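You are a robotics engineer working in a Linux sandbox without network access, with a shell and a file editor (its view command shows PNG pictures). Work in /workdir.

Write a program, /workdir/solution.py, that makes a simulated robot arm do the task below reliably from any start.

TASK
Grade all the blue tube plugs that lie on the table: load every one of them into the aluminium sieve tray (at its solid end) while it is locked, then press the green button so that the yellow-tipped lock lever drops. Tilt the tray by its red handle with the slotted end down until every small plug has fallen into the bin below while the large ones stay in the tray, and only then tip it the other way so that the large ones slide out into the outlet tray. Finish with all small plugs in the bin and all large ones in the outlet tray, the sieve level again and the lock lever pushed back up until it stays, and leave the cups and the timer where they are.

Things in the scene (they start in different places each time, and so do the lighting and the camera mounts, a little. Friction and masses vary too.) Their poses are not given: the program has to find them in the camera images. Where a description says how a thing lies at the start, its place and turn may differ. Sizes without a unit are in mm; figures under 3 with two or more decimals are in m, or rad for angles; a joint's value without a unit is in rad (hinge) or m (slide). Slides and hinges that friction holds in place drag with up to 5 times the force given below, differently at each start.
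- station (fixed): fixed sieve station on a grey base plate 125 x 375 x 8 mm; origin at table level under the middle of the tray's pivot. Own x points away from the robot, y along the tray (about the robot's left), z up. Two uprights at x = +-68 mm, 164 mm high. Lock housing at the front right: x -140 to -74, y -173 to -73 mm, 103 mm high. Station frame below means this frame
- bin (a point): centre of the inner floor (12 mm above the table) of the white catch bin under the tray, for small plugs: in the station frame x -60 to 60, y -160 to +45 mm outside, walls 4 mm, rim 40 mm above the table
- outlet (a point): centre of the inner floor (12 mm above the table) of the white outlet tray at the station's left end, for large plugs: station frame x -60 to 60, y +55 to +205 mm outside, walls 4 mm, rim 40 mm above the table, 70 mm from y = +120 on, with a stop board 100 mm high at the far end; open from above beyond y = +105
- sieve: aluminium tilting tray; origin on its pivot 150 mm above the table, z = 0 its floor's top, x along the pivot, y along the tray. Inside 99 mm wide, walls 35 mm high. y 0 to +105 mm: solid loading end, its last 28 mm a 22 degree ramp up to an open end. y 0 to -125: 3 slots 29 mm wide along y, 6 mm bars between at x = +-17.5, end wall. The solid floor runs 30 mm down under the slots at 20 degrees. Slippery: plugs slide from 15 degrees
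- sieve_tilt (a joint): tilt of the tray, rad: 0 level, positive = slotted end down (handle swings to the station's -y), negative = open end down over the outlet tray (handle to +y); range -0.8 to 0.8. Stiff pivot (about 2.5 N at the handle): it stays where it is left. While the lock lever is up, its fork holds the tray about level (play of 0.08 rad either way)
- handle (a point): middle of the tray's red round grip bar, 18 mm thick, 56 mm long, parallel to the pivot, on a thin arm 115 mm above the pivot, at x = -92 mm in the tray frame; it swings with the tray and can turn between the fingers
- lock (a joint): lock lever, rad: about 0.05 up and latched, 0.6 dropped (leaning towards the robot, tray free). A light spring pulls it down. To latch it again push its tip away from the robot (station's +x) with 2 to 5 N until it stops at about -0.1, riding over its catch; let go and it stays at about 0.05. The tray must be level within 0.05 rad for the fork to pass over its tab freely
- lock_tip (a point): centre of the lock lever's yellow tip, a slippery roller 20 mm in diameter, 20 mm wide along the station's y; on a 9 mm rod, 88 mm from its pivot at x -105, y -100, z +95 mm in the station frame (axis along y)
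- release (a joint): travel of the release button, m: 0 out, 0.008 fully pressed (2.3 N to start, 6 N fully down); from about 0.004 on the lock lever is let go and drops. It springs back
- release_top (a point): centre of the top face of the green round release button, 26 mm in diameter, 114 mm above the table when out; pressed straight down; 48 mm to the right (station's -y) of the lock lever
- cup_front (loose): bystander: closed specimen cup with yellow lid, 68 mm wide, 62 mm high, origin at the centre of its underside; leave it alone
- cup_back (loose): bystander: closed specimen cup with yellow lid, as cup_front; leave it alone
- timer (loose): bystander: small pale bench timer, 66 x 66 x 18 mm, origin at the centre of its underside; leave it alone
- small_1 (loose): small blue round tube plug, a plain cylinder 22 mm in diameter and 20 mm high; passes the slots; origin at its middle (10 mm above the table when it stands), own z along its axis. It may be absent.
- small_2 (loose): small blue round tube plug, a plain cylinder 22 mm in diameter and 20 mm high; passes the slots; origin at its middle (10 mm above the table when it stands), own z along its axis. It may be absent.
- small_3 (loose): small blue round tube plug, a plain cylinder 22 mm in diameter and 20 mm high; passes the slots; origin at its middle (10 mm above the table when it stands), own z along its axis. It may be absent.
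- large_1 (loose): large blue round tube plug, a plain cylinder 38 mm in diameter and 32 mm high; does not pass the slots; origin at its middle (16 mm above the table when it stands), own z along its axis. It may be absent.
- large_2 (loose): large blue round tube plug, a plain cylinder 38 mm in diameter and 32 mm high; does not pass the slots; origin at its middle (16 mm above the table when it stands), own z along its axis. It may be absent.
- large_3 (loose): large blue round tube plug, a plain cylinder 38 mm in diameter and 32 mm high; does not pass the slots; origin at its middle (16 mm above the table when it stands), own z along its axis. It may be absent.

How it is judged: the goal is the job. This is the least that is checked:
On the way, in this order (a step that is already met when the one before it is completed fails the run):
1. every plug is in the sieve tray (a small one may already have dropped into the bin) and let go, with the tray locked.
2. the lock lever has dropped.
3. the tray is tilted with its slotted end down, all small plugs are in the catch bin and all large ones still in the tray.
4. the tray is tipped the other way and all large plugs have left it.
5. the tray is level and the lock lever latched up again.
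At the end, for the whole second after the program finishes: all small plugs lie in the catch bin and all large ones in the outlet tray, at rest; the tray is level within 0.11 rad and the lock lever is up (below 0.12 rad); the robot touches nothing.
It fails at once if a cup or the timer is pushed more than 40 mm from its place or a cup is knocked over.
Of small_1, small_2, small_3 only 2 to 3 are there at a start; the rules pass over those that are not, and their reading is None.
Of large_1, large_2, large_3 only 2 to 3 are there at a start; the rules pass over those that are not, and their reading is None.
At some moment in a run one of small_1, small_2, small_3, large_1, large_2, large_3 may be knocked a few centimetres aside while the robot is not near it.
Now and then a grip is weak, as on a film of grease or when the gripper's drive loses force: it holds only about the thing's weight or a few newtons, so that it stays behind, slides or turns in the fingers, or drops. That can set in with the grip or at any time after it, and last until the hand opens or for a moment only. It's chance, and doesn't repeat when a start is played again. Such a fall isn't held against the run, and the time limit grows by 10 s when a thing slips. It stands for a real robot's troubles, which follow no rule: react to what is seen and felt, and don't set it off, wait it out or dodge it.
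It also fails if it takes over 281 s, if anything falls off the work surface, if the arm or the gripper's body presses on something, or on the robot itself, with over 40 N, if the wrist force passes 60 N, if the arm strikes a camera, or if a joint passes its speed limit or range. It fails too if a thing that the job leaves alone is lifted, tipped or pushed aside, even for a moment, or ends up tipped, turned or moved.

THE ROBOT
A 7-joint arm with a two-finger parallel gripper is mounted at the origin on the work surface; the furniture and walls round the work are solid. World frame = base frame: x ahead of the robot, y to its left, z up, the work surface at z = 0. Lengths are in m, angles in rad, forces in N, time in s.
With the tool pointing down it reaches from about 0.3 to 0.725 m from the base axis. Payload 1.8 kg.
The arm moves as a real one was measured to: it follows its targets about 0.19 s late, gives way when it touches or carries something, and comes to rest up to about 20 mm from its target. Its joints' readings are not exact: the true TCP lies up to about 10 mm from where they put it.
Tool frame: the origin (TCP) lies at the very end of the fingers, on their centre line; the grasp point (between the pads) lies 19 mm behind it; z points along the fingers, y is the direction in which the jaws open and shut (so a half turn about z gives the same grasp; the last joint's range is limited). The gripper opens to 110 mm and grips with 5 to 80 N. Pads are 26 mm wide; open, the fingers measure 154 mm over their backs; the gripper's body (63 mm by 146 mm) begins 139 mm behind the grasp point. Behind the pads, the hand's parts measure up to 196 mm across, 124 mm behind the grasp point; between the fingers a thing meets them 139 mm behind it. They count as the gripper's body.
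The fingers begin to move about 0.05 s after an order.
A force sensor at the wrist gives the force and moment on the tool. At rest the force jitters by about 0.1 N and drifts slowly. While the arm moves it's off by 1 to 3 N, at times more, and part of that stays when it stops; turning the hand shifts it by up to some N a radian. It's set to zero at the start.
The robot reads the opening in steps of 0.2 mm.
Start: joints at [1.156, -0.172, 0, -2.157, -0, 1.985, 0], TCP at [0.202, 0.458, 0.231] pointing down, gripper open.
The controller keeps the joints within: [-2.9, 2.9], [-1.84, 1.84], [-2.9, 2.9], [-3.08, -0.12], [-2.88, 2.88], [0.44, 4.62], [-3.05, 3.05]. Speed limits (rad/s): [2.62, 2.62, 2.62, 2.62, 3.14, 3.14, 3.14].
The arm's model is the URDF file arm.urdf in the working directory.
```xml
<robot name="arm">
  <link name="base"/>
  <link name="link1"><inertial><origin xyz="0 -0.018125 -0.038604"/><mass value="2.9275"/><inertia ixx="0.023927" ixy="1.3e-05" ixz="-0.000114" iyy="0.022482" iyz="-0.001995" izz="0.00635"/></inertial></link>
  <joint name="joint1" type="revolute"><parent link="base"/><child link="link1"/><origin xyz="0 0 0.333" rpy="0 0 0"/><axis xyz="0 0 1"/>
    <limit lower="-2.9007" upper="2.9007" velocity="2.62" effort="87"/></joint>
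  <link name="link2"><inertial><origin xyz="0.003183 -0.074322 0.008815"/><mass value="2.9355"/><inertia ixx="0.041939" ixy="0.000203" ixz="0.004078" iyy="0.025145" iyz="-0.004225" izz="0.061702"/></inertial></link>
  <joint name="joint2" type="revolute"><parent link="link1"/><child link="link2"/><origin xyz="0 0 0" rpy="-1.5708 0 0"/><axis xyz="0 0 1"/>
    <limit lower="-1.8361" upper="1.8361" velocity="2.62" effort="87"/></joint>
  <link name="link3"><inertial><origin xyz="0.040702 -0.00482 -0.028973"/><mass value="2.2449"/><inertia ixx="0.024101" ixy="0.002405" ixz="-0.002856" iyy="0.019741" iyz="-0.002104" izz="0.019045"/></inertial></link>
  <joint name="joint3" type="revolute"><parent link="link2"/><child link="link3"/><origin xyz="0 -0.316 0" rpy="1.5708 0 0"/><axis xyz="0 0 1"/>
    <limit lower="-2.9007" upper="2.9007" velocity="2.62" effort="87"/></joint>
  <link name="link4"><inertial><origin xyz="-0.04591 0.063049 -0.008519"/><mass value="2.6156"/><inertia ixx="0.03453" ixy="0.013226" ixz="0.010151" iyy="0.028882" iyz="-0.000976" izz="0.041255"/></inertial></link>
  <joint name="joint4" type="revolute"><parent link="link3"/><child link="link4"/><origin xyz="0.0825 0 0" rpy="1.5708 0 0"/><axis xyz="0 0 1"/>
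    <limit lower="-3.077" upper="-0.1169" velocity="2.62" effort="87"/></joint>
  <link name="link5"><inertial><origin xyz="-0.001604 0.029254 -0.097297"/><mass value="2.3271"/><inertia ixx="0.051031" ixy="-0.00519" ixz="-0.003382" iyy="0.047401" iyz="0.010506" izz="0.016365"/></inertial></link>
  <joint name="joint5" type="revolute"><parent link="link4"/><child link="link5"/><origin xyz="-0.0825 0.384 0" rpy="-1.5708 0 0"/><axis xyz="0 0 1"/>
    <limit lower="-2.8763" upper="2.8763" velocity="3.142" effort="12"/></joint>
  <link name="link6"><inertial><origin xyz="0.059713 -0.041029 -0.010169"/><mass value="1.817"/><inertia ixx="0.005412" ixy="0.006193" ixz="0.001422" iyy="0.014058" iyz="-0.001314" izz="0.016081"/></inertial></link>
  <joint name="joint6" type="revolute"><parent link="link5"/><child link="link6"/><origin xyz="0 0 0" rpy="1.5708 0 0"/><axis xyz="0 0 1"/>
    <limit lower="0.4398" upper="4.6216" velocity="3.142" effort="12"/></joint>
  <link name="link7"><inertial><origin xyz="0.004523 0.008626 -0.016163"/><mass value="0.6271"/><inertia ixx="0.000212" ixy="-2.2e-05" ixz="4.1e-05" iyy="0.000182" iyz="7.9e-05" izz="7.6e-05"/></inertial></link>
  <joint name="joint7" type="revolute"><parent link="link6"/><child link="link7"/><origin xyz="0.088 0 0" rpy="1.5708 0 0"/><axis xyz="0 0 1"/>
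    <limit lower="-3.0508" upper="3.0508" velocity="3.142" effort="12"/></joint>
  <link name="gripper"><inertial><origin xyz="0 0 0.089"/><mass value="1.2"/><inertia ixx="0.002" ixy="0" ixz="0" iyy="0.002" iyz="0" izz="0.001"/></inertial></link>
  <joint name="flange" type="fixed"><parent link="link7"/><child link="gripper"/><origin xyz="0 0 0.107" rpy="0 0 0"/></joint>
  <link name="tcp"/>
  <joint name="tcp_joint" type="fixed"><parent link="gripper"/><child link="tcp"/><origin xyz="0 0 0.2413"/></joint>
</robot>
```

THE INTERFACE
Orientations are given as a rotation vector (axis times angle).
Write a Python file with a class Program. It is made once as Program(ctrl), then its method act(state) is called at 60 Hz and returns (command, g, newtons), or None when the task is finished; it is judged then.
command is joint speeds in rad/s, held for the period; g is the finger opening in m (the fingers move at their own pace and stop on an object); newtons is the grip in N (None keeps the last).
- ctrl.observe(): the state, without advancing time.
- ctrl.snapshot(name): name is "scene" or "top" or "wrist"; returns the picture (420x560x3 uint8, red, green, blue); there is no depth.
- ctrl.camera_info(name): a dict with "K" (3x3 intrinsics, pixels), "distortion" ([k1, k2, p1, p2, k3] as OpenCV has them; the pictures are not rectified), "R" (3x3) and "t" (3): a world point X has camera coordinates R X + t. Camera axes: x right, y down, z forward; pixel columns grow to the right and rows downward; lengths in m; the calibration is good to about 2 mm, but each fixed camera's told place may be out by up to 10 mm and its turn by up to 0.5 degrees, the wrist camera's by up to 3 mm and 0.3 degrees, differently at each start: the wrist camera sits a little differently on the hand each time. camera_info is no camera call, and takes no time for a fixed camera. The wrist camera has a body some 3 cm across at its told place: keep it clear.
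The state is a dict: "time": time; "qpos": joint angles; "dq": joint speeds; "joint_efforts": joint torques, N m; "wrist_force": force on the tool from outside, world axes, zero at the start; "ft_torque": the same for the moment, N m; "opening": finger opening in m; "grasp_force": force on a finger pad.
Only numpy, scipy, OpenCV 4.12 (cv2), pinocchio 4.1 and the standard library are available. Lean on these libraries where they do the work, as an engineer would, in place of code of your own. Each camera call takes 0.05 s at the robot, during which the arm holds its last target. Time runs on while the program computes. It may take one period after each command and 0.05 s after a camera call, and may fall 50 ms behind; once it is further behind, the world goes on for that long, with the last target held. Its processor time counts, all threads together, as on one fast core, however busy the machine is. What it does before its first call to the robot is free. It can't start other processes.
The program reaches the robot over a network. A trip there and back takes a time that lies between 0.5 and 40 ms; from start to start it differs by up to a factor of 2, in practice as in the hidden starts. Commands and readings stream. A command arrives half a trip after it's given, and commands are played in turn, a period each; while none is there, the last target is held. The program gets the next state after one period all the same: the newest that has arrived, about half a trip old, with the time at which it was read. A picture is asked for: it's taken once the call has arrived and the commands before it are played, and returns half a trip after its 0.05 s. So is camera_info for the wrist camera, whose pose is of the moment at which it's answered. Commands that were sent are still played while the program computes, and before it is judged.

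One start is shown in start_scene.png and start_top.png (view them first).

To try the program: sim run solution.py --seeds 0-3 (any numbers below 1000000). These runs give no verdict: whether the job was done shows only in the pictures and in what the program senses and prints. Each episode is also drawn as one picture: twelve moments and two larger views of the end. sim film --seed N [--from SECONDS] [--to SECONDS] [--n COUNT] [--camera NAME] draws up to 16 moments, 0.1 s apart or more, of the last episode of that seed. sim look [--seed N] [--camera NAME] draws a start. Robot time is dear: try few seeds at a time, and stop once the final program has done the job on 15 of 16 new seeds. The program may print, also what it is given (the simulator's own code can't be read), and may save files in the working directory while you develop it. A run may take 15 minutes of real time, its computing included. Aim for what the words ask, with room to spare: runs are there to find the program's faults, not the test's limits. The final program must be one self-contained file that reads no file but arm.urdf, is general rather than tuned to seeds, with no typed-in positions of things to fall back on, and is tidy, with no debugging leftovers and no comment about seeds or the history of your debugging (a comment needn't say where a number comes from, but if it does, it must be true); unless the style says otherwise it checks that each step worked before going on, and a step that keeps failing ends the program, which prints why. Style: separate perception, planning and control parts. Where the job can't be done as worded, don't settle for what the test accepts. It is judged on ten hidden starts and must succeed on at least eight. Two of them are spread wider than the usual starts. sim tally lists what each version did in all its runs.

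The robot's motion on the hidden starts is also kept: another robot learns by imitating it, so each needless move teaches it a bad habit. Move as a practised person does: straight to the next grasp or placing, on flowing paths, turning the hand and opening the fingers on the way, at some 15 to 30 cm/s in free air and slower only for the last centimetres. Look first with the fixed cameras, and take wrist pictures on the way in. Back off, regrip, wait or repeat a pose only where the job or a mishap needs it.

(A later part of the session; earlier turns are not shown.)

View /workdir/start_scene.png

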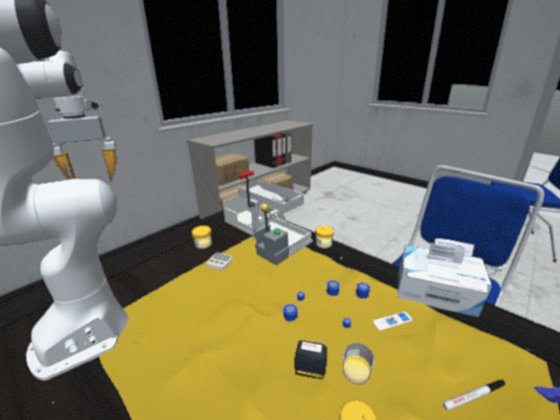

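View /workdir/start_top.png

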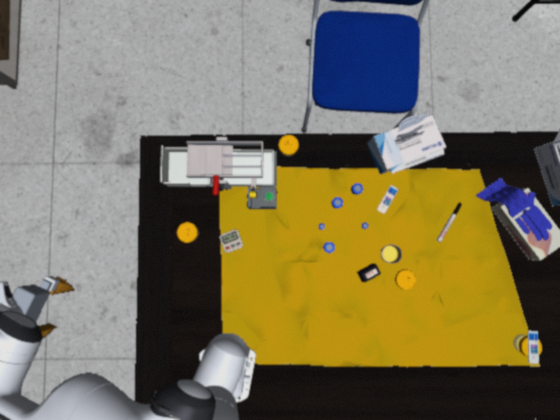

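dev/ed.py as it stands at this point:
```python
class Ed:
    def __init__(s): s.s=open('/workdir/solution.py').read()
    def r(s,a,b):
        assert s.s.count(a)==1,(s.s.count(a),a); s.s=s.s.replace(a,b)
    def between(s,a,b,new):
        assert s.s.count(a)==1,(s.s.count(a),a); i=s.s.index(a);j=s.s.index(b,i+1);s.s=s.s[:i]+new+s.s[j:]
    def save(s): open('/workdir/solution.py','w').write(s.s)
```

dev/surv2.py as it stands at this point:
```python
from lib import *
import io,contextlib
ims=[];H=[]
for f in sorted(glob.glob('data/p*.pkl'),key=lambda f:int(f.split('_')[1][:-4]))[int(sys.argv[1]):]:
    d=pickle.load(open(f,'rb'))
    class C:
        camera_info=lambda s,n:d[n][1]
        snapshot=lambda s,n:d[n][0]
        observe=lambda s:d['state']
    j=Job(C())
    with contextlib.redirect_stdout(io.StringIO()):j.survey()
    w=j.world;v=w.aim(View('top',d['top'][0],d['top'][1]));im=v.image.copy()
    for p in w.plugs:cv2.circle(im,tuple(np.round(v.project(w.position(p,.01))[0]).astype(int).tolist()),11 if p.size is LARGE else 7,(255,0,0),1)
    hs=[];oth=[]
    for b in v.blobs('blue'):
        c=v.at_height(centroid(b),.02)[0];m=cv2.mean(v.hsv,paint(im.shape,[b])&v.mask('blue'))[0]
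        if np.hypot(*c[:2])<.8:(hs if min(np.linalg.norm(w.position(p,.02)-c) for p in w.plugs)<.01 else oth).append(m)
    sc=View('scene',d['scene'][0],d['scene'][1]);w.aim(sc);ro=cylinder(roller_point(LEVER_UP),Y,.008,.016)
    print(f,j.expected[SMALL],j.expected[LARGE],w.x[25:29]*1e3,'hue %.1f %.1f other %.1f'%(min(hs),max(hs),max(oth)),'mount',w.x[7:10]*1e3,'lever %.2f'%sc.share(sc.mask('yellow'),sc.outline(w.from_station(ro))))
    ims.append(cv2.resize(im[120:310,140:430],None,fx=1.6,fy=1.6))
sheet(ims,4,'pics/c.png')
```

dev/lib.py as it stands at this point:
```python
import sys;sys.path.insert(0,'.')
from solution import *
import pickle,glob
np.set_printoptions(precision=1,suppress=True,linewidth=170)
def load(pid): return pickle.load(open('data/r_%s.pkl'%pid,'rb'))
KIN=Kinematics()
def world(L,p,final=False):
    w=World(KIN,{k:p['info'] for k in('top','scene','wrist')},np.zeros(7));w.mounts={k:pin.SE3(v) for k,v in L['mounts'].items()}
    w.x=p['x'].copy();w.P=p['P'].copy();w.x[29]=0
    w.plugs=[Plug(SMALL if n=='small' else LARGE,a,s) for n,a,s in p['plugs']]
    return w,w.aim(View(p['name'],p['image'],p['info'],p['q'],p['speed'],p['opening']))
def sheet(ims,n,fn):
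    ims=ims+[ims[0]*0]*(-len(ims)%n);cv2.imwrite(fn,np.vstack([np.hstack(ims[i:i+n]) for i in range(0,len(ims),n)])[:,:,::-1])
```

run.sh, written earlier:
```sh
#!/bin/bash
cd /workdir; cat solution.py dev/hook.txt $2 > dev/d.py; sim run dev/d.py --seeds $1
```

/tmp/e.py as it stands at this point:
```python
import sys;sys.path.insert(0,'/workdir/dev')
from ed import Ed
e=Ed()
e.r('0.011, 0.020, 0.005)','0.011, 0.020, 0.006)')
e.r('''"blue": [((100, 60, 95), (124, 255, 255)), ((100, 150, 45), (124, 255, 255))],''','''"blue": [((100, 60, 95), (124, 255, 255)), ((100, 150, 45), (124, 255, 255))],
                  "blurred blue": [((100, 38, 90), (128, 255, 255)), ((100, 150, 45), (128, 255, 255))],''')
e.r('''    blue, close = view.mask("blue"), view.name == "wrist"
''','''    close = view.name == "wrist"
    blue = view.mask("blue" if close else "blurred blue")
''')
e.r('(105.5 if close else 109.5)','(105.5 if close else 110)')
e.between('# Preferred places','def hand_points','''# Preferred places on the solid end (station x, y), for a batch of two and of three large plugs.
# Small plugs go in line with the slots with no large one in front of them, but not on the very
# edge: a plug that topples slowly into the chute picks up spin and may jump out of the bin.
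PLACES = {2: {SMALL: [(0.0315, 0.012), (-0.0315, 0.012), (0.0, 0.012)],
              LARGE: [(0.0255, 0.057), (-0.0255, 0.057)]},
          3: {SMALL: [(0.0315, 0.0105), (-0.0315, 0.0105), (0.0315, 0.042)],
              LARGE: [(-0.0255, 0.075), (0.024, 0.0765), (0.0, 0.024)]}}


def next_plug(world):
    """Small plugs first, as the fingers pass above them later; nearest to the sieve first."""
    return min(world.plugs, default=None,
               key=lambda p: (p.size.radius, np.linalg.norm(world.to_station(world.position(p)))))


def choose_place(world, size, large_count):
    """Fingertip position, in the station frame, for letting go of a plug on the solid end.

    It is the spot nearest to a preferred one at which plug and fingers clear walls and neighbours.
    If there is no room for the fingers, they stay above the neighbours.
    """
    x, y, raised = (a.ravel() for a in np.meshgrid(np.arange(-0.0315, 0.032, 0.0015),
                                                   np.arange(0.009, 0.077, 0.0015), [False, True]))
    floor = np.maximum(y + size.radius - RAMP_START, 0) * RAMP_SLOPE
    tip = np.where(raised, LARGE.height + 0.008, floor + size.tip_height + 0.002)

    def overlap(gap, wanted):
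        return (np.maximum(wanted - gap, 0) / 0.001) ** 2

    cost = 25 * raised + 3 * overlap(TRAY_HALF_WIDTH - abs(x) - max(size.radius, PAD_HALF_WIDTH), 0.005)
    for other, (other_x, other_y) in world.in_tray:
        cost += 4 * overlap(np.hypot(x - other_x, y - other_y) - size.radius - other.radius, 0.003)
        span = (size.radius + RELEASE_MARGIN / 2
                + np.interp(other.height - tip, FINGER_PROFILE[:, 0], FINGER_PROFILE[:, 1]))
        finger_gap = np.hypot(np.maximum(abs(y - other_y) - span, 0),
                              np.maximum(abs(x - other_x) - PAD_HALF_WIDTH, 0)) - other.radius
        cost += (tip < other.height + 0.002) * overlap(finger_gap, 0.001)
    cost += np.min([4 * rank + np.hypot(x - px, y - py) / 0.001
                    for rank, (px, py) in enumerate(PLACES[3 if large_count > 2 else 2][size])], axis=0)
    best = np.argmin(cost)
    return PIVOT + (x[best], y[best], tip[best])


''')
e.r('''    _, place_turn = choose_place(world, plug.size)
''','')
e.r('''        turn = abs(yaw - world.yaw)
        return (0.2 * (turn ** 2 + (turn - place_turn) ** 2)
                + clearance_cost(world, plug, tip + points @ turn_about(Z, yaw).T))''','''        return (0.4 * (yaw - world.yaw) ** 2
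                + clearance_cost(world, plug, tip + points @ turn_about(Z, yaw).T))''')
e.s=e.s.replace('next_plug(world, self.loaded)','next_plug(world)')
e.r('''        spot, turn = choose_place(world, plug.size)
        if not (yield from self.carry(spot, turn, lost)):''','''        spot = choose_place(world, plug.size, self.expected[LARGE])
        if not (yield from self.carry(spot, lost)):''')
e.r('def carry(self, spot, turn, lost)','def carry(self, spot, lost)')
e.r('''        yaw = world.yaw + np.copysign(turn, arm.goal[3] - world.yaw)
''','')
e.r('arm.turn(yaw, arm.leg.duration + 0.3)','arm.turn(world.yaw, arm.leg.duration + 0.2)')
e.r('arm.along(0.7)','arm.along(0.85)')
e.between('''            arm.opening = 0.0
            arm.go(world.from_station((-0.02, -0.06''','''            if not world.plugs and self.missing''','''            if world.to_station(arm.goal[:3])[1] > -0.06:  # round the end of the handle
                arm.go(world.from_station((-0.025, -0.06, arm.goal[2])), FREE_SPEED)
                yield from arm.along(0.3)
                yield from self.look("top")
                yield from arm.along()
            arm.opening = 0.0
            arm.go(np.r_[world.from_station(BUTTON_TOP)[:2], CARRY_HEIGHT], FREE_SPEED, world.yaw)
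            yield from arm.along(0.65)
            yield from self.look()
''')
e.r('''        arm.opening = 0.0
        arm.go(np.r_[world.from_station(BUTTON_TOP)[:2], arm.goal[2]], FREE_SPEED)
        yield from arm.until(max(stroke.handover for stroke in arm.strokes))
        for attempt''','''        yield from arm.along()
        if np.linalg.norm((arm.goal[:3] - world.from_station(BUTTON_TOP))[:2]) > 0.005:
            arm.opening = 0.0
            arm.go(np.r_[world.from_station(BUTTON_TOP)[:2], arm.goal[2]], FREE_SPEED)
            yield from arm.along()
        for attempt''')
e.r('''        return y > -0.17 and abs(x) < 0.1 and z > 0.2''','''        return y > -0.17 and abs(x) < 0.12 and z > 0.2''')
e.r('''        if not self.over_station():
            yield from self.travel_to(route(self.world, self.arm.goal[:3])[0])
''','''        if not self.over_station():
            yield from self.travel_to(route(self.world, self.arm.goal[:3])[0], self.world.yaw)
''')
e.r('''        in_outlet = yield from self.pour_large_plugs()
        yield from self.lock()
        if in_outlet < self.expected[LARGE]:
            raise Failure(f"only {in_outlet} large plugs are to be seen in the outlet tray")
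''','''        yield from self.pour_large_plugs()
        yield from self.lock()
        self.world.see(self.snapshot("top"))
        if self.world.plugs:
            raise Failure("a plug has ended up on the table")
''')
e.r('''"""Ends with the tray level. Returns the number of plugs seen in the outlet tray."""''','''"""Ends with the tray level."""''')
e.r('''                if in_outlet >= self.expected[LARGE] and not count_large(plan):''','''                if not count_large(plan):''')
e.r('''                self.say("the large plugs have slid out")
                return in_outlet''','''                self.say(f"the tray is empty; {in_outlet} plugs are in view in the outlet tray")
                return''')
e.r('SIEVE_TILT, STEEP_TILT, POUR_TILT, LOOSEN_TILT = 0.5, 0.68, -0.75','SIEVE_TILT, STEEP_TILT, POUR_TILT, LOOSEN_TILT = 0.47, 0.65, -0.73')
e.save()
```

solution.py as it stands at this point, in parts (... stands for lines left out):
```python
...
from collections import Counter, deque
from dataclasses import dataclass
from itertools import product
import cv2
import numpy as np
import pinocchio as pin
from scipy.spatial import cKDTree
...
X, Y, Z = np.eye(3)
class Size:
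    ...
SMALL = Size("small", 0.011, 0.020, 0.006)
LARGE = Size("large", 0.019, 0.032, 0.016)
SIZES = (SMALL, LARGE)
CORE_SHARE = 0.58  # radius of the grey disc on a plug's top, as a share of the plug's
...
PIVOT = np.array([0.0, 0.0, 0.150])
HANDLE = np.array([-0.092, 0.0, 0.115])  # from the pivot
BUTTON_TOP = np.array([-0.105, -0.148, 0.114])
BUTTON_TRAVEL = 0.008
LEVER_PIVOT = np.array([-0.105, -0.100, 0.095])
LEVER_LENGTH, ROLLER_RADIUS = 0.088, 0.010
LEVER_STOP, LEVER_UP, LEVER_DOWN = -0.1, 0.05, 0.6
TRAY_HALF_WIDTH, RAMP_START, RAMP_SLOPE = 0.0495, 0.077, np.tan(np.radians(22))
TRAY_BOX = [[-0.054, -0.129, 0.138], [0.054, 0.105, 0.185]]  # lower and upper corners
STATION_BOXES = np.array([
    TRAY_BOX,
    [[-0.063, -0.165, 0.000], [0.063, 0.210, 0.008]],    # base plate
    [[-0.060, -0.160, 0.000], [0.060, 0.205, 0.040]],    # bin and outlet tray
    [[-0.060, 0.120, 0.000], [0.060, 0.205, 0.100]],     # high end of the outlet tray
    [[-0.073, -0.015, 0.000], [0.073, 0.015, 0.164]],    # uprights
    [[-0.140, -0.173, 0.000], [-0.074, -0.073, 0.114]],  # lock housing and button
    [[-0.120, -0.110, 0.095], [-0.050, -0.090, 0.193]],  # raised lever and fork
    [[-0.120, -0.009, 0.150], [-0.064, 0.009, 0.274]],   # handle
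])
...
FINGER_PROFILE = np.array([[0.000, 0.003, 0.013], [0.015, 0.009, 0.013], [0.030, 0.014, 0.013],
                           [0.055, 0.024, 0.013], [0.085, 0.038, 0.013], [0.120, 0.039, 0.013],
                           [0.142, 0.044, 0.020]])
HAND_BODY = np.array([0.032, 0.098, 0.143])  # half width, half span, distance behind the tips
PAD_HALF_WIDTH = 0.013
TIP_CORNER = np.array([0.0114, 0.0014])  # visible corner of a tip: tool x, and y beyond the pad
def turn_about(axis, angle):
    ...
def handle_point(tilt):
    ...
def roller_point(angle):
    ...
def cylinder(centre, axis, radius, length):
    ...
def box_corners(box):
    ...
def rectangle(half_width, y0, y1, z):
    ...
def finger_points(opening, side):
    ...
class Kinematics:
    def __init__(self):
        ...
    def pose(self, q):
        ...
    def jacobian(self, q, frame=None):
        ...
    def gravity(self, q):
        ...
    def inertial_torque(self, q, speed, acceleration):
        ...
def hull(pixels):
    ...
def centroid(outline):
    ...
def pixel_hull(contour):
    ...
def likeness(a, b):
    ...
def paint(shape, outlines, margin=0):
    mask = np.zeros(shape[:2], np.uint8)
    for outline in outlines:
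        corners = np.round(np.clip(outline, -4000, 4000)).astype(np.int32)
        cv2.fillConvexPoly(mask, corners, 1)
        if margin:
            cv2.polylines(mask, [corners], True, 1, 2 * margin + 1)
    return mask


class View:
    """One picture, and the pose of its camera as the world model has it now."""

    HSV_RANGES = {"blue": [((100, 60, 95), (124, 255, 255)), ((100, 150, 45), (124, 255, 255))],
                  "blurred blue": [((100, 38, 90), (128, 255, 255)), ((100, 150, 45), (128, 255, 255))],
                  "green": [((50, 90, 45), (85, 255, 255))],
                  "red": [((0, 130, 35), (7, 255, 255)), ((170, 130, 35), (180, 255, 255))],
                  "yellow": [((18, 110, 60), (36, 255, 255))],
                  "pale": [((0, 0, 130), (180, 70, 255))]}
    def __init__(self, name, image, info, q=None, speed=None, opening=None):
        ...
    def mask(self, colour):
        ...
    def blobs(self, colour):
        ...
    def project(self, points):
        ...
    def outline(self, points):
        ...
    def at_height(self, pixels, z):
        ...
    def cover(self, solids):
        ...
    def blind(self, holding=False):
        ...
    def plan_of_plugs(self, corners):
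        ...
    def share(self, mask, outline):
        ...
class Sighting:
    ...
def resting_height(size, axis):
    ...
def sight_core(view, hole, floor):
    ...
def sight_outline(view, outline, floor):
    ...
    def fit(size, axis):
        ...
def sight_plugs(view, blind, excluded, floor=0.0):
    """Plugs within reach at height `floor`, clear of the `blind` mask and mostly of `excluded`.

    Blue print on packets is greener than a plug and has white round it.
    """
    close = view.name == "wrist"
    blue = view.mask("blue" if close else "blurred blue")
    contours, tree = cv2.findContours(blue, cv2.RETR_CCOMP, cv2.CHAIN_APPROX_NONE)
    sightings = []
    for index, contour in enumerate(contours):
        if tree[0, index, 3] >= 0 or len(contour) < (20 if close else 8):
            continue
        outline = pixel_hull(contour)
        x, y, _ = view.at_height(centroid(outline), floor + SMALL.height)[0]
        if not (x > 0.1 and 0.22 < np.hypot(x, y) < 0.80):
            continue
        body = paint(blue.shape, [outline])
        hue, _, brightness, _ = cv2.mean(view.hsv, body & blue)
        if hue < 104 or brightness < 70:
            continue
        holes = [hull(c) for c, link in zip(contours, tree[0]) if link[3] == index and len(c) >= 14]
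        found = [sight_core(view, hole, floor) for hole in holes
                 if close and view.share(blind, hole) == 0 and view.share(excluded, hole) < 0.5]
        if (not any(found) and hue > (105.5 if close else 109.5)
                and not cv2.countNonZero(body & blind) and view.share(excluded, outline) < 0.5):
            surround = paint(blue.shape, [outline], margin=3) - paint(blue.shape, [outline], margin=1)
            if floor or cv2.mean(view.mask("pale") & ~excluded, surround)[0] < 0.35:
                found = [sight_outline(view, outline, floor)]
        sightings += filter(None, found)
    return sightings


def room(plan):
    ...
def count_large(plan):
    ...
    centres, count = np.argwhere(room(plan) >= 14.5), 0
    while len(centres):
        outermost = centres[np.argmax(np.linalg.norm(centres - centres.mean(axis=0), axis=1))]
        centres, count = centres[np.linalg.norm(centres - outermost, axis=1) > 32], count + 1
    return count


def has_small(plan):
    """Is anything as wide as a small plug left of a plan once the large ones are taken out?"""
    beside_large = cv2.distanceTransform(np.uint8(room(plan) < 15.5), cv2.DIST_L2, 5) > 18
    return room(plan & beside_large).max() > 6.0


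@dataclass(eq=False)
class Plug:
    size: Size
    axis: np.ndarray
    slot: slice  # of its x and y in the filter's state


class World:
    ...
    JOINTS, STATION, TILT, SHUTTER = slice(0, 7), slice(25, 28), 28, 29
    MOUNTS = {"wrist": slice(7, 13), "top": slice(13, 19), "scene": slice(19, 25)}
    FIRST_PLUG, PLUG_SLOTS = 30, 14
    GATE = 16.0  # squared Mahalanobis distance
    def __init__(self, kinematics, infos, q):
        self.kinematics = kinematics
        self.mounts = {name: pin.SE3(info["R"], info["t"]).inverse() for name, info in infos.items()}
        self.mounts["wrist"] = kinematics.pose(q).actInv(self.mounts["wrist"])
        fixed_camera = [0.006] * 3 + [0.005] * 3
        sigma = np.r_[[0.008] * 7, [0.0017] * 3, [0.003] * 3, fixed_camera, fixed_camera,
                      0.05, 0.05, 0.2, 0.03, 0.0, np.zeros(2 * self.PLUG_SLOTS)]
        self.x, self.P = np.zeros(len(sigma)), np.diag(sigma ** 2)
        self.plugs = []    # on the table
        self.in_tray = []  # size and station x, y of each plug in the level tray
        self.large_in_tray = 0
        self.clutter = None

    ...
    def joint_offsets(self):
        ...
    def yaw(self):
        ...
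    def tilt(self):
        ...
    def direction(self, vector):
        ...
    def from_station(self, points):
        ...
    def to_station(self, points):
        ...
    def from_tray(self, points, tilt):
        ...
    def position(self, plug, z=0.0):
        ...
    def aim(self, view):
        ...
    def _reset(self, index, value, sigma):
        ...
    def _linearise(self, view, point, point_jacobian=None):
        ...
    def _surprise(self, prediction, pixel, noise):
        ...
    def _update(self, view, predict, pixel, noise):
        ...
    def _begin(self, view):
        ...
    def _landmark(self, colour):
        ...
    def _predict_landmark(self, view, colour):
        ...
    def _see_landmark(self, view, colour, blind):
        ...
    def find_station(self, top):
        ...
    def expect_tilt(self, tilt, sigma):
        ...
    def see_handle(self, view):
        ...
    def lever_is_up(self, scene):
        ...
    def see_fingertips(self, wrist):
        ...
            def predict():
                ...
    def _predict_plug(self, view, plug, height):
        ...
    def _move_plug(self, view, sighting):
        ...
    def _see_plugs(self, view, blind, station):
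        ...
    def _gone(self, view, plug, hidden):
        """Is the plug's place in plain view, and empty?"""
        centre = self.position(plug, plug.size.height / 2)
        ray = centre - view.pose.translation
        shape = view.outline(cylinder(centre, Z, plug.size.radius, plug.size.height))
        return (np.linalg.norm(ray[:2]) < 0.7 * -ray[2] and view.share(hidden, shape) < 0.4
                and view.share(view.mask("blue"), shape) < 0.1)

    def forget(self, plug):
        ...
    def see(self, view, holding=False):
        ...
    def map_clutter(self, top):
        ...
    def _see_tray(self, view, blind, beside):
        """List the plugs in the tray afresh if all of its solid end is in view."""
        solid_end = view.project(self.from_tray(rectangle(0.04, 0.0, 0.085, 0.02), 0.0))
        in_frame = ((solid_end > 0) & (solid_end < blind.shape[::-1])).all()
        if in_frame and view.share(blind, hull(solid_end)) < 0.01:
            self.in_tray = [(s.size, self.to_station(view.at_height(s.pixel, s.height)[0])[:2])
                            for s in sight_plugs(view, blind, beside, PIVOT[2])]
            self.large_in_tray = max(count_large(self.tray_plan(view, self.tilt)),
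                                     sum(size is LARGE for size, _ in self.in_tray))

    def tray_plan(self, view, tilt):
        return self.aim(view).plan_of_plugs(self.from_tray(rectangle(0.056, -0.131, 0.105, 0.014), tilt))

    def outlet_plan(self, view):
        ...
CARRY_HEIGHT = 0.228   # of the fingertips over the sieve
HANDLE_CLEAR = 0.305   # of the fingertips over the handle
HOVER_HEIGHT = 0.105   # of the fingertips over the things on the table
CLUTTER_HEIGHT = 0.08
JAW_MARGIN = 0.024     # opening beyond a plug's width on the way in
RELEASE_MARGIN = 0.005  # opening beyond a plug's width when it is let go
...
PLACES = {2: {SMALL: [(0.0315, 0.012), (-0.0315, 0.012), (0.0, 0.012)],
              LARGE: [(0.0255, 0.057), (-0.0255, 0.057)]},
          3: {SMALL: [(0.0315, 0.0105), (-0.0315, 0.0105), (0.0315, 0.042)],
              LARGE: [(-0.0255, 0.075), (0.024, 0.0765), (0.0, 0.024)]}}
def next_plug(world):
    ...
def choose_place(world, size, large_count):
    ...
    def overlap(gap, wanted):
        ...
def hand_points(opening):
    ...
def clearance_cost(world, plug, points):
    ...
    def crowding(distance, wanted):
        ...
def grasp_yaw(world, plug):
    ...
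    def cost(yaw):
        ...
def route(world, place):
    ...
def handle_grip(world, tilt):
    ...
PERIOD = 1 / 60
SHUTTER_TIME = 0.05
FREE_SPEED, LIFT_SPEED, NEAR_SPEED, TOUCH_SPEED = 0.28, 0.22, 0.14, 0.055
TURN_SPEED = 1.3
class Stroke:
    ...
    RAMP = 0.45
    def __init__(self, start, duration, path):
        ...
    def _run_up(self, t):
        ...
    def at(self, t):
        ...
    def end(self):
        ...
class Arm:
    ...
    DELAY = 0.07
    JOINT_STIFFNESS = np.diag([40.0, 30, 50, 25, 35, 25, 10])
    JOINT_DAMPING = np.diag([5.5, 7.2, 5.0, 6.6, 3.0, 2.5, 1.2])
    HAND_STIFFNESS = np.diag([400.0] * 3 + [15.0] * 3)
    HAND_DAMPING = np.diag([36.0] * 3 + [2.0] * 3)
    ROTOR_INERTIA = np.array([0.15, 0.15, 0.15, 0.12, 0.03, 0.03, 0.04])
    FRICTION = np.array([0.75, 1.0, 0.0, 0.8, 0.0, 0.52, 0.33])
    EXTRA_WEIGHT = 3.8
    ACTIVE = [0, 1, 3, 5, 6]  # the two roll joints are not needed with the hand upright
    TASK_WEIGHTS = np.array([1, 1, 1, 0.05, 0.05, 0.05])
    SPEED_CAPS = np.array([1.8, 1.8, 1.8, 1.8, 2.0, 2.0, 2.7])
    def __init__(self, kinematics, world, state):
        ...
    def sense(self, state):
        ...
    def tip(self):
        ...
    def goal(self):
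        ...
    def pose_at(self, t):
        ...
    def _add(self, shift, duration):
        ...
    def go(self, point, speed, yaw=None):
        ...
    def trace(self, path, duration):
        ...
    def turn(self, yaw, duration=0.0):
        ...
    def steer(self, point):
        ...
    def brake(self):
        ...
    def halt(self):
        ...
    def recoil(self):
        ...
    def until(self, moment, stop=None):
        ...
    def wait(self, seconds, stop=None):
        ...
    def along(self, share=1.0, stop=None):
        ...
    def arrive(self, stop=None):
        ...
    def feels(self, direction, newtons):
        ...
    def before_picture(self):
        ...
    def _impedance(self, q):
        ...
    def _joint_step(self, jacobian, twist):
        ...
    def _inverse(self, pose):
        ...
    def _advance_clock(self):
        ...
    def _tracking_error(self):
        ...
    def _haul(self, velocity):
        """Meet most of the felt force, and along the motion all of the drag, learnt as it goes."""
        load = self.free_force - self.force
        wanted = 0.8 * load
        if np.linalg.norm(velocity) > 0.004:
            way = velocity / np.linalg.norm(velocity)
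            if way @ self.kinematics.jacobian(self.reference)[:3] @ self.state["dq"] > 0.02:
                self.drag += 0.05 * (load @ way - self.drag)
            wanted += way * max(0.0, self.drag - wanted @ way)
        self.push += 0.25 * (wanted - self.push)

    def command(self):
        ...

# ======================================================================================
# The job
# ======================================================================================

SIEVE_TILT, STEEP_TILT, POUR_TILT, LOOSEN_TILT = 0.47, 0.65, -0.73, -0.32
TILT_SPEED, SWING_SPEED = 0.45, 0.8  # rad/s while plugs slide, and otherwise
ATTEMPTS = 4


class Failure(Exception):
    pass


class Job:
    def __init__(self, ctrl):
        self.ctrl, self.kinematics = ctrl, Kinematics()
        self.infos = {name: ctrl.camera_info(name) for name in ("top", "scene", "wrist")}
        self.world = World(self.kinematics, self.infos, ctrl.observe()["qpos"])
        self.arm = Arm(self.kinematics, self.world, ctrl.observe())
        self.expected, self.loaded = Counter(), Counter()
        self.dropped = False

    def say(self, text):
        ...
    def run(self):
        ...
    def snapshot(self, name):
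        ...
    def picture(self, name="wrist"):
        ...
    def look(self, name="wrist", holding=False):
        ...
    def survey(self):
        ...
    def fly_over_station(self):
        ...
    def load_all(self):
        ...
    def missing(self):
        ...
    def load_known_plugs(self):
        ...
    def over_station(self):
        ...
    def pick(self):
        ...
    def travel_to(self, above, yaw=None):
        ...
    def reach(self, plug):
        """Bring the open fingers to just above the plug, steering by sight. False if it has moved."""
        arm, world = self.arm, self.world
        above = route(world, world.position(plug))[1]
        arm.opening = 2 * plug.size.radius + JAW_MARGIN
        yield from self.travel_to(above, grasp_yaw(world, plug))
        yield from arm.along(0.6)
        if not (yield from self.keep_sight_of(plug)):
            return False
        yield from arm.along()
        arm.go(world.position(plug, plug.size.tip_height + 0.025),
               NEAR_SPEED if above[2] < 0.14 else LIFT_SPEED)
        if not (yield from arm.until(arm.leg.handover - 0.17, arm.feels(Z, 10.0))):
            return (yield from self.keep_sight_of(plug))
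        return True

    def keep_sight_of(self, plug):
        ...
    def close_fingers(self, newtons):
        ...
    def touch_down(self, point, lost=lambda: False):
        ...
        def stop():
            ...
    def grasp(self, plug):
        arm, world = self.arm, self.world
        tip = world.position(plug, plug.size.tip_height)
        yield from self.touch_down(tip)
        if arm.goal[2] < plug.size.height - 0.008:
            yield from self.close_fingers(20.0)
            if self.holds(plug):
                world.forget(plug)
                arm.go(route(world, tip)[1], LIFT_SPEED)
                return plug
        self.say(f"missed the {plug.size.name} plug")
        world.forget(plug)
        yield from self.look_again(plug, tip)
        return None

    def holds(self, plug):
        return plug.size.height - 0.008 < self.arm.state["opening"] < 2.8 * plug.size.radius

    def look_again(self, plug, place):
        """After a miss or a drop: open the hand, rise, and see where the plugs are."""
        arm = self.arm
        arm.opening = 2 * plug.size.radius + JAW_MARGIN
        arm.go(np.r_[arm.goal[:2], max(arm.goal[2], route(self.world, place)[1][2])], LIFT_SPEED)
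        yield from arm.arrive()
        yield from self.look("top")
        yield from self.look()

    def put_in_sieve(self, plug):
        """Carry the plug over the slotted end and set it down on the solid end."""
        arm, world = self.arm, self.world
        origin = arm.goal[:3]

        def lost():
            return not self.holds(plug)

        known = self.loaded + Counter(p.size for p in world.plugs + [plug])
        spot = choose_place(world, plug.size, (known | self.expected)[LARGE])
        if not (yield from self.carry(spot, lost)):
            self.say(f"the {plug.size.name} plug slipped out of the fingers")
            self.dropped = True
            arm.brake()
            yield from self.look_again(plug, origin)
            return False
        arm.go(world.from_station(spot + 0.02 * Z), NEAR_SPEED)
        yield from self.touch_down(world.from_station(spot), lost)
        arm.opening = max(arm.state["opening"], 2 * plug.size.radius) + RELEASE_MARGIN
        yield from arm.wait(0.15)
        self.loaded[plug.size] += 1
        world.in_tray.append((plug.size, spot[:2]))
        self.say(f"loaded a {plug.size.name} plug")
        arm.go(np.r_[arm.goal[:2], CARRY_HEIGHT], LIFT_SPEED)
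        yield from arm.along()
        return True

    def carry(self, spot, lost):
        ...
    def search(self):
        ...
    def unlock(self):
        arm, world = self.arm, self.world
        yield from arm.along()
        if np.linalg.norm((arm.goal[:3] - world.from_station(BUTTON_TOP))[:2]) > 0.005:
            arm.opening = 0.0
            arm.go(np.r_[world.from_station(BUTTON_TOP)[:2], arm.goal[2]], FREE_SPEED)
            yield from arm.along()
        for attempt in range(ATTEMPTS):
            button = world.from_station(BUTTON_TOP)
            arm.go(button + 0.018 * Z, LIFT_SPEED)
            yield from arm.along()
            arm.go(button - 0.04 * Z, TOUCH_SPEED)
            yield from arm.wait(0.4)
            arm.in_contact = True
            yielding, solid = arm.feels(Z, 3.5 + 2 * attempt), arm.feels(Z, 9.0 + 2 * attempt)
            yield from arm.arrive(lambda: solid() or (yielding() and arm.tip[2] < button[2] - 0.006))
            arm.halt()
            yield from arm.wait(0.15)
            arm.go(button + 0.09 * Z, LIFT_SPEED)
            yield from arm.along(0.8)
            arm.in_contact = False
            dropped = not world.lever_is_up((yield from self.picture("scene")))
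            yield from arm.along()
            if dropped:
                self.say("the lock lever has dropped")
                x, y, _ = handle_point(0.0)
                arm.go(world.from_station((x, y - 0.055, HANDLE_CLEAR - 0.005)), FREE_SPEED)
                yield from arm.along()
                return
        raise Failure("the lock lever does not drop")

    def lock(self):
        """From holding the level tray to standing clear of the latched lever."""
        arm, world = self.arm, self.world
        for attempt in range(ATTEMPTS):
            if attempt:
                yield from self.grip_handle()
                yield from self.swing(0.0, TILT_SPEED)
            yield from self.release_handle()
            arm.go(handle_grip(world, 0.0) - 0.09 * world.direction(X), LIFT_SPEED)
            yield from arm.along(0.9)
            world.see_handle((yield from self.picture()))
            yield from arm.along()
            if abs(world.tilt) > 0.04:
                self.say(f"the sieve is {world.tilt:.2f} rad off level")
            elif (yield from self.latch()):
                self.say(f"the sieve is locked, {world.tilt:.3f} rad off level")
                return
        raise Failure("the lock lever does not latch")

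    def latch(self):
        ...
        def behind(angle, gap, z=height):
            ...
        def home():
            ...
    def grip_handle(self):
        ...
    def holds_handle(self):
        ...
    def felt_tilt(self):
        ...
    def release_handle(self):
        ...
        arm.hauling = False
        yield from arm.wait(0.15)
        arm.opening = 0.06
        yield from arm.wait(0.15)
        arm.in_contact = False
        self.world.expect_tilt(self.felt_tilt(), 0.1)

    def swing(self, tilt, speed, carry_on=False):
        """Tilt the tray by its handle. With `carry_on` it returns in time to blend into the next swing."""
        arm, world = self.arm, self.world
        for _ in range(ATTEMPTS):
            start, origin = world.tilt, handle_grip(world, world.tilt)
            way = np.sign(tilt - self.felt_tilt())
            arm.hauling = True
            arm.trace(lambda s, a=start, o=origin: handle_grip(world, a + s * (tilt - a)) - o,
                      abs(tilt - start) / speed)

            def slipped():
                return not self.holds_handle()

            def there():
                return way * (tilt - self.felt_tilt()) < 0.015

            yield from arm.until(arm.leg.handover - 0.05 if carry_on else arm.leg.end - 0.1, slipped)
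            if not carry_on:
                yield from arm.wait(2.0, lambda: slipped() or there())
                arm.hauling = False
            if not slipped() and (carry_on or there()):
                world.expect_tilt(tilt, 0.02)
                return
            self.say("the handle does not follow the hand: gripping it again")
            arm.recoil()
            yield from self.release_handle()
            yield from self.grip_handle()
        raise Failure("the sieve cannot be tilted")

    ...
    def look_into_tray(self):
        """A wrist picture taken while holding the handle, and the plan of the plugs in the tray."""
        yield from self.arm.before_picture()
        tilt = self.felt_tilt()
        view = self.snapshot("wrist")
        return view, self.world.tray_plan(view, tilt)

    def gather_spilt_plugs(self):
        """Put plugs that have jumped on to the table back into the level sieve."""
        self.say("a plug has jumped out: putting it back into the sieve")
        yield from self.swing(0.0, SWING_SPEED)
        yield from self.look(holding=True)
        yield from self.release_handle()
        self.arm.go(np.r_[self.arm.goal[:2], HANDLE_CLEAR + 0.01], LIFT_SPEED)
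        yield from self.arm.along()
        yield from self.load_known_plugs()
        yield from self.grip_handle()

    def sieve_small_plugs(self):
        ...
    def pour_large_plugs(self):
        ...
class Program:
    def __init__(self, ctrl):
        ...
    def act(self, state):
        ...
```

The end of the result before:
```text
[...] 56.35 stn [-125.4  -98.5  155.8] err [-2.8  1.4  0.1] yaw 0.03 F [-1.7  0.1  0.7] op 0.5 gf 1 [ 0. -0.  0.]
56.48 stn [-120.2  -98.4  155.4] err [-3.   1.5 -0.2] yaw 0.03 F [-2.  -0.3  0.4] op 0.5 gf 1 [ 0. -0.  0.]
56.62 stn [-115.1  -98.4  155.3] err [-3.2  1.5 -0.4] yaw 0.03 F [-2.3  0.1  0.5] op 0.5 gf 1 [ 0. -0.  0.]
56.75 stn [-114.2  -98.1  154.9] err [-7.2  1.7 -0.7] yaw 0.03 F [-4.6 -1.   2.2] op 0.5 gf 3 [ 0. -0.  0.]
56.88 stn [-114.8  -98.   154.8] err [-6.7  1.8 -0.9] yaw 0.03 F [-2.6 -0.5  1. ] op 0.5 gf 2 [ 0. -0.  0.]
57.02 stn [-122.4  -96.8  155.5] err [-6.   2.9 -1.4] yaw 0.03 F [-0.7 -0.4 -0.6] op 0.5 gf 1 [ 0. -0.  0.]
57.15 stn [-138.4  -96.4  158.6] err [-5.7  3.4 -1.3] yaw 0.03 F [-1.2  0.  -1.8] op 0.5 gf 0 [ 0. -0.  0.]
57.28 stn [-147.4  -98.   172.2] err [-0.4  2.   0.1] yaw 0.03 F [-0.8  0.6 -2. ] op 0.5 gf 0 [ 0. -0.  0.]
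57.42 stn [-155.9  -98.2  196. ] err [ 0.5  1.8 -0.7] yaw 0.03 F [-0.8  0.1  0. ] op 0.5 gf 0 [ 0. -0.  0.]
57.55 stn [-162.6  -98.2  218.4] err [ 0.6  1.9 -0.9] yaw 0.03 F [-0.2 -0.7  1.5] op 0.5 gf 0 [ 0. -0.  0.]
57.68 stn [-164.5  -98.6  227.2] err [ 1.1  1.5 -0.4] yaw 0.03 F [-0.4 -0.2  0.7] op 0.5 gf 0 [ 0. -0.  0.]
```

```bash
cd /workdir; cat > /tmp/e.py <<'E'
import sys;sys.path.insert(0,'/workdir/dev')
from ed import Ed
e=Ed()
e.r('''TRAY_BOX = [[''','''SLOT_CENTRES = (0.0, 0.034, -0.034)
TRAY_PLAN = (0.056, -0.131, 0.105, 0.014)  # half width, ends and height of the plane of the plugs
TRAY_BOX = [[''')
e.r('rectangle(0.056, -0.131, 0.105, 0.014)','rectangle(*TRAY_PLAN)')
e.between('''        if (not any(found) and hue''','''        sightings += filter''','''        if (not any(found) and hue > (105.5 if close else 109)
                and not cv2.countNonZero(body & blind) and view.share(excluded, outline) < 0.5):
            surround = paint(blue.shape, [outline], margin=3) - paint(blue.shape, [outline], margin=1)
            white = cv2.mean(view.mask("pale") & ~excluded, surround)[0]
            if floor or white < (0.3 if close and saturation > 125 else 0.1):
                found = [sight_outline(view, outline, floor)]
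''')
e.r('hue, _, brightness, _','hue, saturation, brightness, _')
e.r('''                  "green": [''','''                  "deep blue": [((105, 135, 45), (120, 255, 255))],
                  "green": [''')
e.r('view.share(view.mask("blue"), shape) < 0.1','view.share(view.mask("deep blue"), shape) < 0.1')
e.between('def has_small','@dataclass(eq','''def find_small(plan):
    """Tray x, y of anything as wide as a small plug that is left when the large ones are taken out."""
    beside_large = cv2.distanceTransform(np.uint8(room(plan) < 15.5), cv2.DIST_L2, 5) > 18
    _, radius, _, (column, row) = cv2.minMaxLoc(room(plan & beside_large))
    return (column / 1000 - TRAY_PLAN[0], row / 1000 + TRAY_PLAN[1]) if radius > 6.0 else None


''')
e.r('''        self.large_in_tray = 0
''','''        self.large_in_tray, self.level_plan = 0, None
''')
e.r('''            self.large_in_tray = max(count_large(self.tray_plan(view, self.tilt)),
''','''            self.level_plan = self.tray_plan(view, self.tilt)
            self.large_in_tray = max(count_large(self.level_plan),
''')
e.between('# Preferred places','def next_plug','''# Preferred places on the solid end, station x and y. The small plugs stand free in the front row,
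# in line with the slots and back from the edge: one that is tipped or nudged slowly into the
# chute picks up spin and may jump out of the bin.
PLACES = {SMALL: [(0.0315, 0.0105), (-0.0315, 0.0105), (0.0, 0.0105)],
          LARGE: [(0.0255, 0.0465), (-0.0255, 0.0465), (0.0, 0.078)]}


''')
e.r('def choose_place(world, size, large_count)','def choose_place(world, size)')
e.r('np.arange(0.009, 0.077, 0.0015)','np.arange(0.009, 0.0785, 0.0015)')
e.r('LARGE.height + 0.008, floor','LARGE.height + 0.004, floor')
e.r('PLACES[3 if large_count > 2 else 2][size]','PLACES[size]')
e.r('''def hand_points''','''def choose_slot(world):
    """Fingertip position over an open stretch of slot, for a small plug that has been graded once."""
    free = room(1 - world.level_plan)

    def merit(spot):
        x, y = spot
        cell = round(1000 * (y - TRAY_PLAN[1])), round(1000 * (x + TRAY_PLAN[0]))
        return min(free[cell], 15.0) - 20 * np.hypot(x, y)

    x, y = max(product(SLOT_CENTRES, np.arange(-0.105, -0.044, 0.003)), key=merit)
    return PIVOT + (x, y, LARGE.height + 0.004)


def hand_points''')
e.r('''        known = self.loaded + Counter(p.size for p in world.plugs + [plug])
        spot = choose_place(world, plug.size, (known | self.expected)[LARGE])
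''','''        spot = choose_slot(world) if self.unlocked and plug.size is SMALL else choose_place(world, plug.size)
''')
e.r('''        self.dropped = False
''','''        self.dropped = self.unlocked = False
''')
e.r('''                self.say("the lock lever has dropped")
''','''                self.say("the lock lever has dropped")
                self.unlocked = True
''')
e.r('''        self.push += 0.25 * (wanted - self.push)''','''        self.push += 0.25 * (np.clip(wanted, -18.0, 18.0) - self.push)''')
e.between('SIEVE_TILT, STEEP','ATTEMPTS = 4','''SIEVE_TILT, POUR_TILT = 0.6, -0.72
TILT_SPEED = 0.9  # rad/s; brisk, so that the small plugs leave steeply and land well inside the bin
''')
e.r('def swing(self, tilt, speed, carry_on=False)','def swing(self, tilt, carry_on=False)')
e.r('abs(tilt - start) / speed)','abs(tilt - start) / TILT_SPEED)')
e.between('''            def there():''','''                world.expect_tilt(tilt, 0.02)''','''            def within(tolerance):
                return way * (tilt - self.felt_tilt()) < tolerance

            yield from arm.until(arm.leg.handover - 0.05 if carry_on else arm.leg.end - 0.1, slipped)
            if not carry_on:
                yield from arm.wait(1.0, lambda: slipped() or within(0.05 if tilt else 0.02))
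                arm.hauling = False
            if not slipped() and (carry_on or within(0.08)):
''')
e.between('    def gather_spilt_plugs','class Program','''    def let_go_of_level_tray(self):
        arm = self.arm
        yield from self.swing(0.0)
        self.world.see(self.snapshot("wrist"), holding=True)
        yield from self.release_handle()
        arm.go(np.r_[arm.goal[:2], HANDLE_CLEAR + 0.01], LIFT_SPEED)
        yield from arm.along()

    def gather_spilt_plugs(self):
        self.say("a plug has jumped out: putting it back into the sieve")
        yield from self.let_go_of_level_tray()
        yield from self.load_known_plugs()
        yield from self.grip_handle()

    def poke(self, x, y):
        """Push a wedged small plug down through its slot with the shut fingers."""
        arm, world = self.arm, self.world
        self.say("a small plug is still in the tray: poking it through")
        yield from self.let_go_of_level_tray()
        spot = world.from_station(PIVOT + (np.clip(x, -0.033, 0.033), max(y, -0.108), 0.0))
        arm.go(np.r_[spot[:2], arm.goal[2]], FREE_SPEED)
        yield from arm.along()
        arm.opening = 0.0
        arm.go(spot + 0.055 * Z, LIFT_SPEED)
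        yield from arm.along()
        arm.go(spot + 0.001 * Z, TOUCH_SPEED)
        if (yield from arm.arrive(arm.feels(Z, 9.0))):
            arm.recoil()
        arm.go(np.r_[arm.goal[:2], CARRY_HEIGHT], LIFT_SPEED)
        yield from arm.along()
        yield from self.grip_handle()

    def sieve_small_plugs(self):
        """Ends with the tray on its way back towards level."""
        arm, world = self.arm, self.world
        for _ in range(ATTEMPTS + 2):
            yield from self.swing(SIEVE_TILT)
            yield from arm.wait(0.5)
            yield from self.look("top")
            view, steep = yield from self.look_into_tray()
            world.see(view, holding=True)
            yield from self.swing(0.0, carry_on=True)
            _, shallow = yield from self.look_into_tray()
            wedged = find_small(steep & shallow)  # what lies in the bin shifts between the plans
            if world.plugs:
                yield from self.gather_spilt_plugs()
            elif wedged:
                yield from self.poke(*wedged)
            else:
                self.say("the small plugs have gone through")
                return
        raise Failure("a small plug will not go into the bin")

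    def pour_large_plugs(self):
        """Ends with the tray level."""
        arm, world = self.arm, self.world
        for _ in range(ATTEMPTS):
            yield from self.swing(POUR_TILT)
            for _ in range(5):
                yield from arm.wait(0.15)
                view, plan = yield from self.look_into_tray()
                if not count_large(plan):
                    break
            in_outlet = count_large(world.outlet_plan(view))
            yield from self.swing(0.0)
            view = self.snapshot("wrist")
            world.see(view, holding=True)
            if world.plugs:
                yield from self.gather_spilt_plugs()
            elif count_large(world.tray_plan(view, 0.0)):
                self.say("a large plug is still in the tray")
                yield from self.swing(SIEVE_TILT)
            else:
                self.say(f"the tray is empty; {in_outlet} plugs are in view in the outlet tray")
                return
        raise Failure("a large plug will not go into the outlet tray")


''')
e.r('self.swing(0.0, TILT_SPEED)','self.swing(0.0)')
e.r('''        above = route(world, world.position(plug))[1]
''','''        above = route(world, world.position(plug))[1]
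        if np.linalg.norm((above - arm.goal[:3])[:2]) < 0.05 and world.to_station(above)[1] < -0.21:
            above[2] = np.clip(arm.goal[2], HOVER_HEIGHT, above[2])  # a second try
''')
e.r('''    def look_again(self, plug, place):''','''    def look_again(self, plug):''')
e.r('max(arm.goal[2], route(self.world, place)[1][2])','max(arm.goal[2], HOVER_HEIGHT)')
e.r('self.look_again(plug, tip)','self.look_again(plug)')
e.r('self.look_again(plug, origin)','self.look_again(plug)')
e.r('''        origin = arm.goal[:3]

        def lost''','''
        def lost''')
e.save()
E
python3 /tmp/e.py; python3 dev/surv2.py 0 | awk '{s+=$2;l+=$3}END{print s,l}';cat > /tmp/c.py <<'E'
import sys;sys.path.insert(0,'dev')
from lib import *
class w:pass
for ns,nl in((2,2),(3,2),(2,3),(3,3)):
  w.in_tray=[];o=[]
  for s in [SMALL]*ns+[LARGE]*nl:
    p=choose_place(w,s);o.append(p*1e3);w.in_tray.append((s,p[:2]+np.random.normal(0,.0006,2)))
  print(*o)
E
python3 /tmp/c.py; dev/run.sh 25,3,12,1,26,19
```

```text
82 81
[ 31.5  10.5 158. ] [-31.5  10.5 158. ] [ 25.5  48.  168. ] [-25.5  48.  168. ]
[ 31.5  10.5 158. ] [-31.5  10.5 158. ] [  0.   10.5 158. ] [ 25.5  48.  168. ] [-25.5  48.  168. ]
[ 31.5  10.5 158. ] [-31.5  10.5 158. ] [ 25.5  48.  168. ] [-25.5  46.5 168. ] [ -1.5  78.  186. ]
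[ 31.5  10.5 158. ] [-31.5  10.5 158. ] [  0.   10.5 158. ] [ 25.5  48.  168. ] [-25.5  48.  168. ] [  0.  78. 186.]
seed 25: ran (57.24 s, 0.25 s of it while the program computed)
  peaks (forces smoothed over 0.04 s; joint_speed as a share of its limit): {'wrist_N': 15.07, 'joint_speed': 0.32}
  printed:
       0.2 s  found 3 small and 3 large plugs
    pid 2854
       8.5 s  loaded a small plug
      15.0 s  loaded a small plug
      21.8 s  loaded a small plug
      28.3 s  loaded a large plug
      35.1 s  loaded a large plug
      42.1 s  loaded a large plug
      45.1 s  the lock lever has dropped
      49.1 s  the small plugs have gone through
      51.7 s  the tray is empty; 3 plugs are in view in the outlet tray
      55.7 s  the sieve is locked, 0.008 rad off level
      55.8 s  done
seed 3: ran (60.2 s, 0.19 s of it while the program computed)
  peaks (forces smoothed over 0.04 s; joint_speed as a share of its limit): {'wrist_N': 16.57, 'joint_speed': 0.55}
  printed:
       0.1 s  found 3 small and 3 large plugs
    pid 2856
       8.5 s  loaded a small plug
      15.4 s  loaded a small plug
      22.2 s  loaded a small plug
      28.8 s  loaded a large plug
      32.4 s  the large plug slipped out of the fingers
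      37.8 s  loaded a large plug
      44.9 s  loaded a large plug
      48.0 s  the lock lever has dropped
      52.0 s  the small plugs have gone through
      54.6 s  the tray is empty; 3 plugs are in view in the outlet tray
      58.6 s  the sieve is locked, 0.003 rad off level
      58.7 s  done
seed 12: ran (58.31 s, 0.14 s of it while the program computed)
  peaks (forces smoothed over 0.04 s; joint_speed as a share of its limit): {'wrist_N': 15.46, 'joint_speed': 0.38}
  printed:
       0.2 s  found 3 small and 3 large plugs
    pid 2857
       8.4 s  loaded a small plug
      15.2 s  loaded a small plug
      22.0 s  loaded a small plug
      28.4 s  loaded a large plug
      35.8 s  loaded a large plug
      43.2 s  loaded a large plug
      46.2 s  the lock lever has dropped
      50.3 s  the small plugs have gone through
      52.9 s  the tray is empty; 3 plugs are in view in the outlet tray
      56.8 s  the sieve is locked, -0.007 rad off level
      56.9 s  done
seed 1: ran (46.57 s, 0.12 s of it while the program computed)
  peaks (forces smoothed over 0.04 s; joint_speed as a share of its limit): {'wrist_N': 10.31, 'joint_speed': 0.28}
  printed:
       0.1 s  found 2 small and 2 large plugs
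    pid 2862
       8.9 s  loaded a small plug
      16.2 s  loaded a small plug
      23.8 s  loaded a large plug
      31.5 s  loaded a large plug
      34.4 s  the lock lever has dropped
      38.5 s  the small plugs have gone through
      41.1 s  the tray is empty; 2 plugs are in view in the outlet tray
      45.1 s  the sieve is locked, 0.007 rad off level
      45.1 s  done
seed 26: ran (60.66 s, 0.2 s of it while the program computed)
  peaks (forces smoothed over 0.04 s; joint_speed as a share of its limit): {'wrist_N': 18.66, 'joint_speed': 0.61}
  printed:
       0.2 s  found 3 small and 3 large plugs
    pid 2892
       8.9 s  loaded a small plug
      15.8 s  loaded a small plug
      22.6 s  loaded a small plug
      29.5 s  loaded a large plug
      36.4 s  loaded a large plug
      40.0 s  the large plug slipped out of the fingers
      45.5 s  loaded a large plug
      48.5 s  the lock lever has dropped
      52.5 s  the small plugs have gone through
      55.1 s  the tray is empty; 3 plugs are in view in the outlet tray
      59.2 s  the sieve is locked, 0.009 rad off level
      59.2 s  done
seed 19: ran (51.52 s, 0.1 s of it while the program computed)
  peaks (forces smoothed over 0.04 s; joint_speed as a share of its limit): {'wrist_N': 11.23, 'joint_speed': 0.27}
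  printed:
       0.1 s  found 2 small and 3 large plugs
    pid 2900
       8.4 s  loaded a small plug
      15.2 s  loaded a small plug
      21.7 s  loaded a large plug
      28.8 s  loaded a large plug
      36.4 s  loaded a large plug
      39.5 s  the lock lever has dropped
      43.5 s  the small plugs have gone through
      46.1 s  the tray is empty; 3 plugs are in view in the outlet tray
      50.1 s  the sieve is locked, 0.001 rad off level
      50.1 s  done
seed 1 drawn, picture: /workdir/pics/film_55_1.png
seed 3 drawn, picture: /workdir/pics/film_55_3.png
seed 12 drawn, picture: /workdir/pics/film_55_12.png
seed 19 drawn, picture: /workdir/pics/film_55_19.png
seed 25 drawn, picture: /workdir/pics/film_55_25.png
seed 26 drawn, picture: /workdir/pics/film_55_26.png
6 run
```

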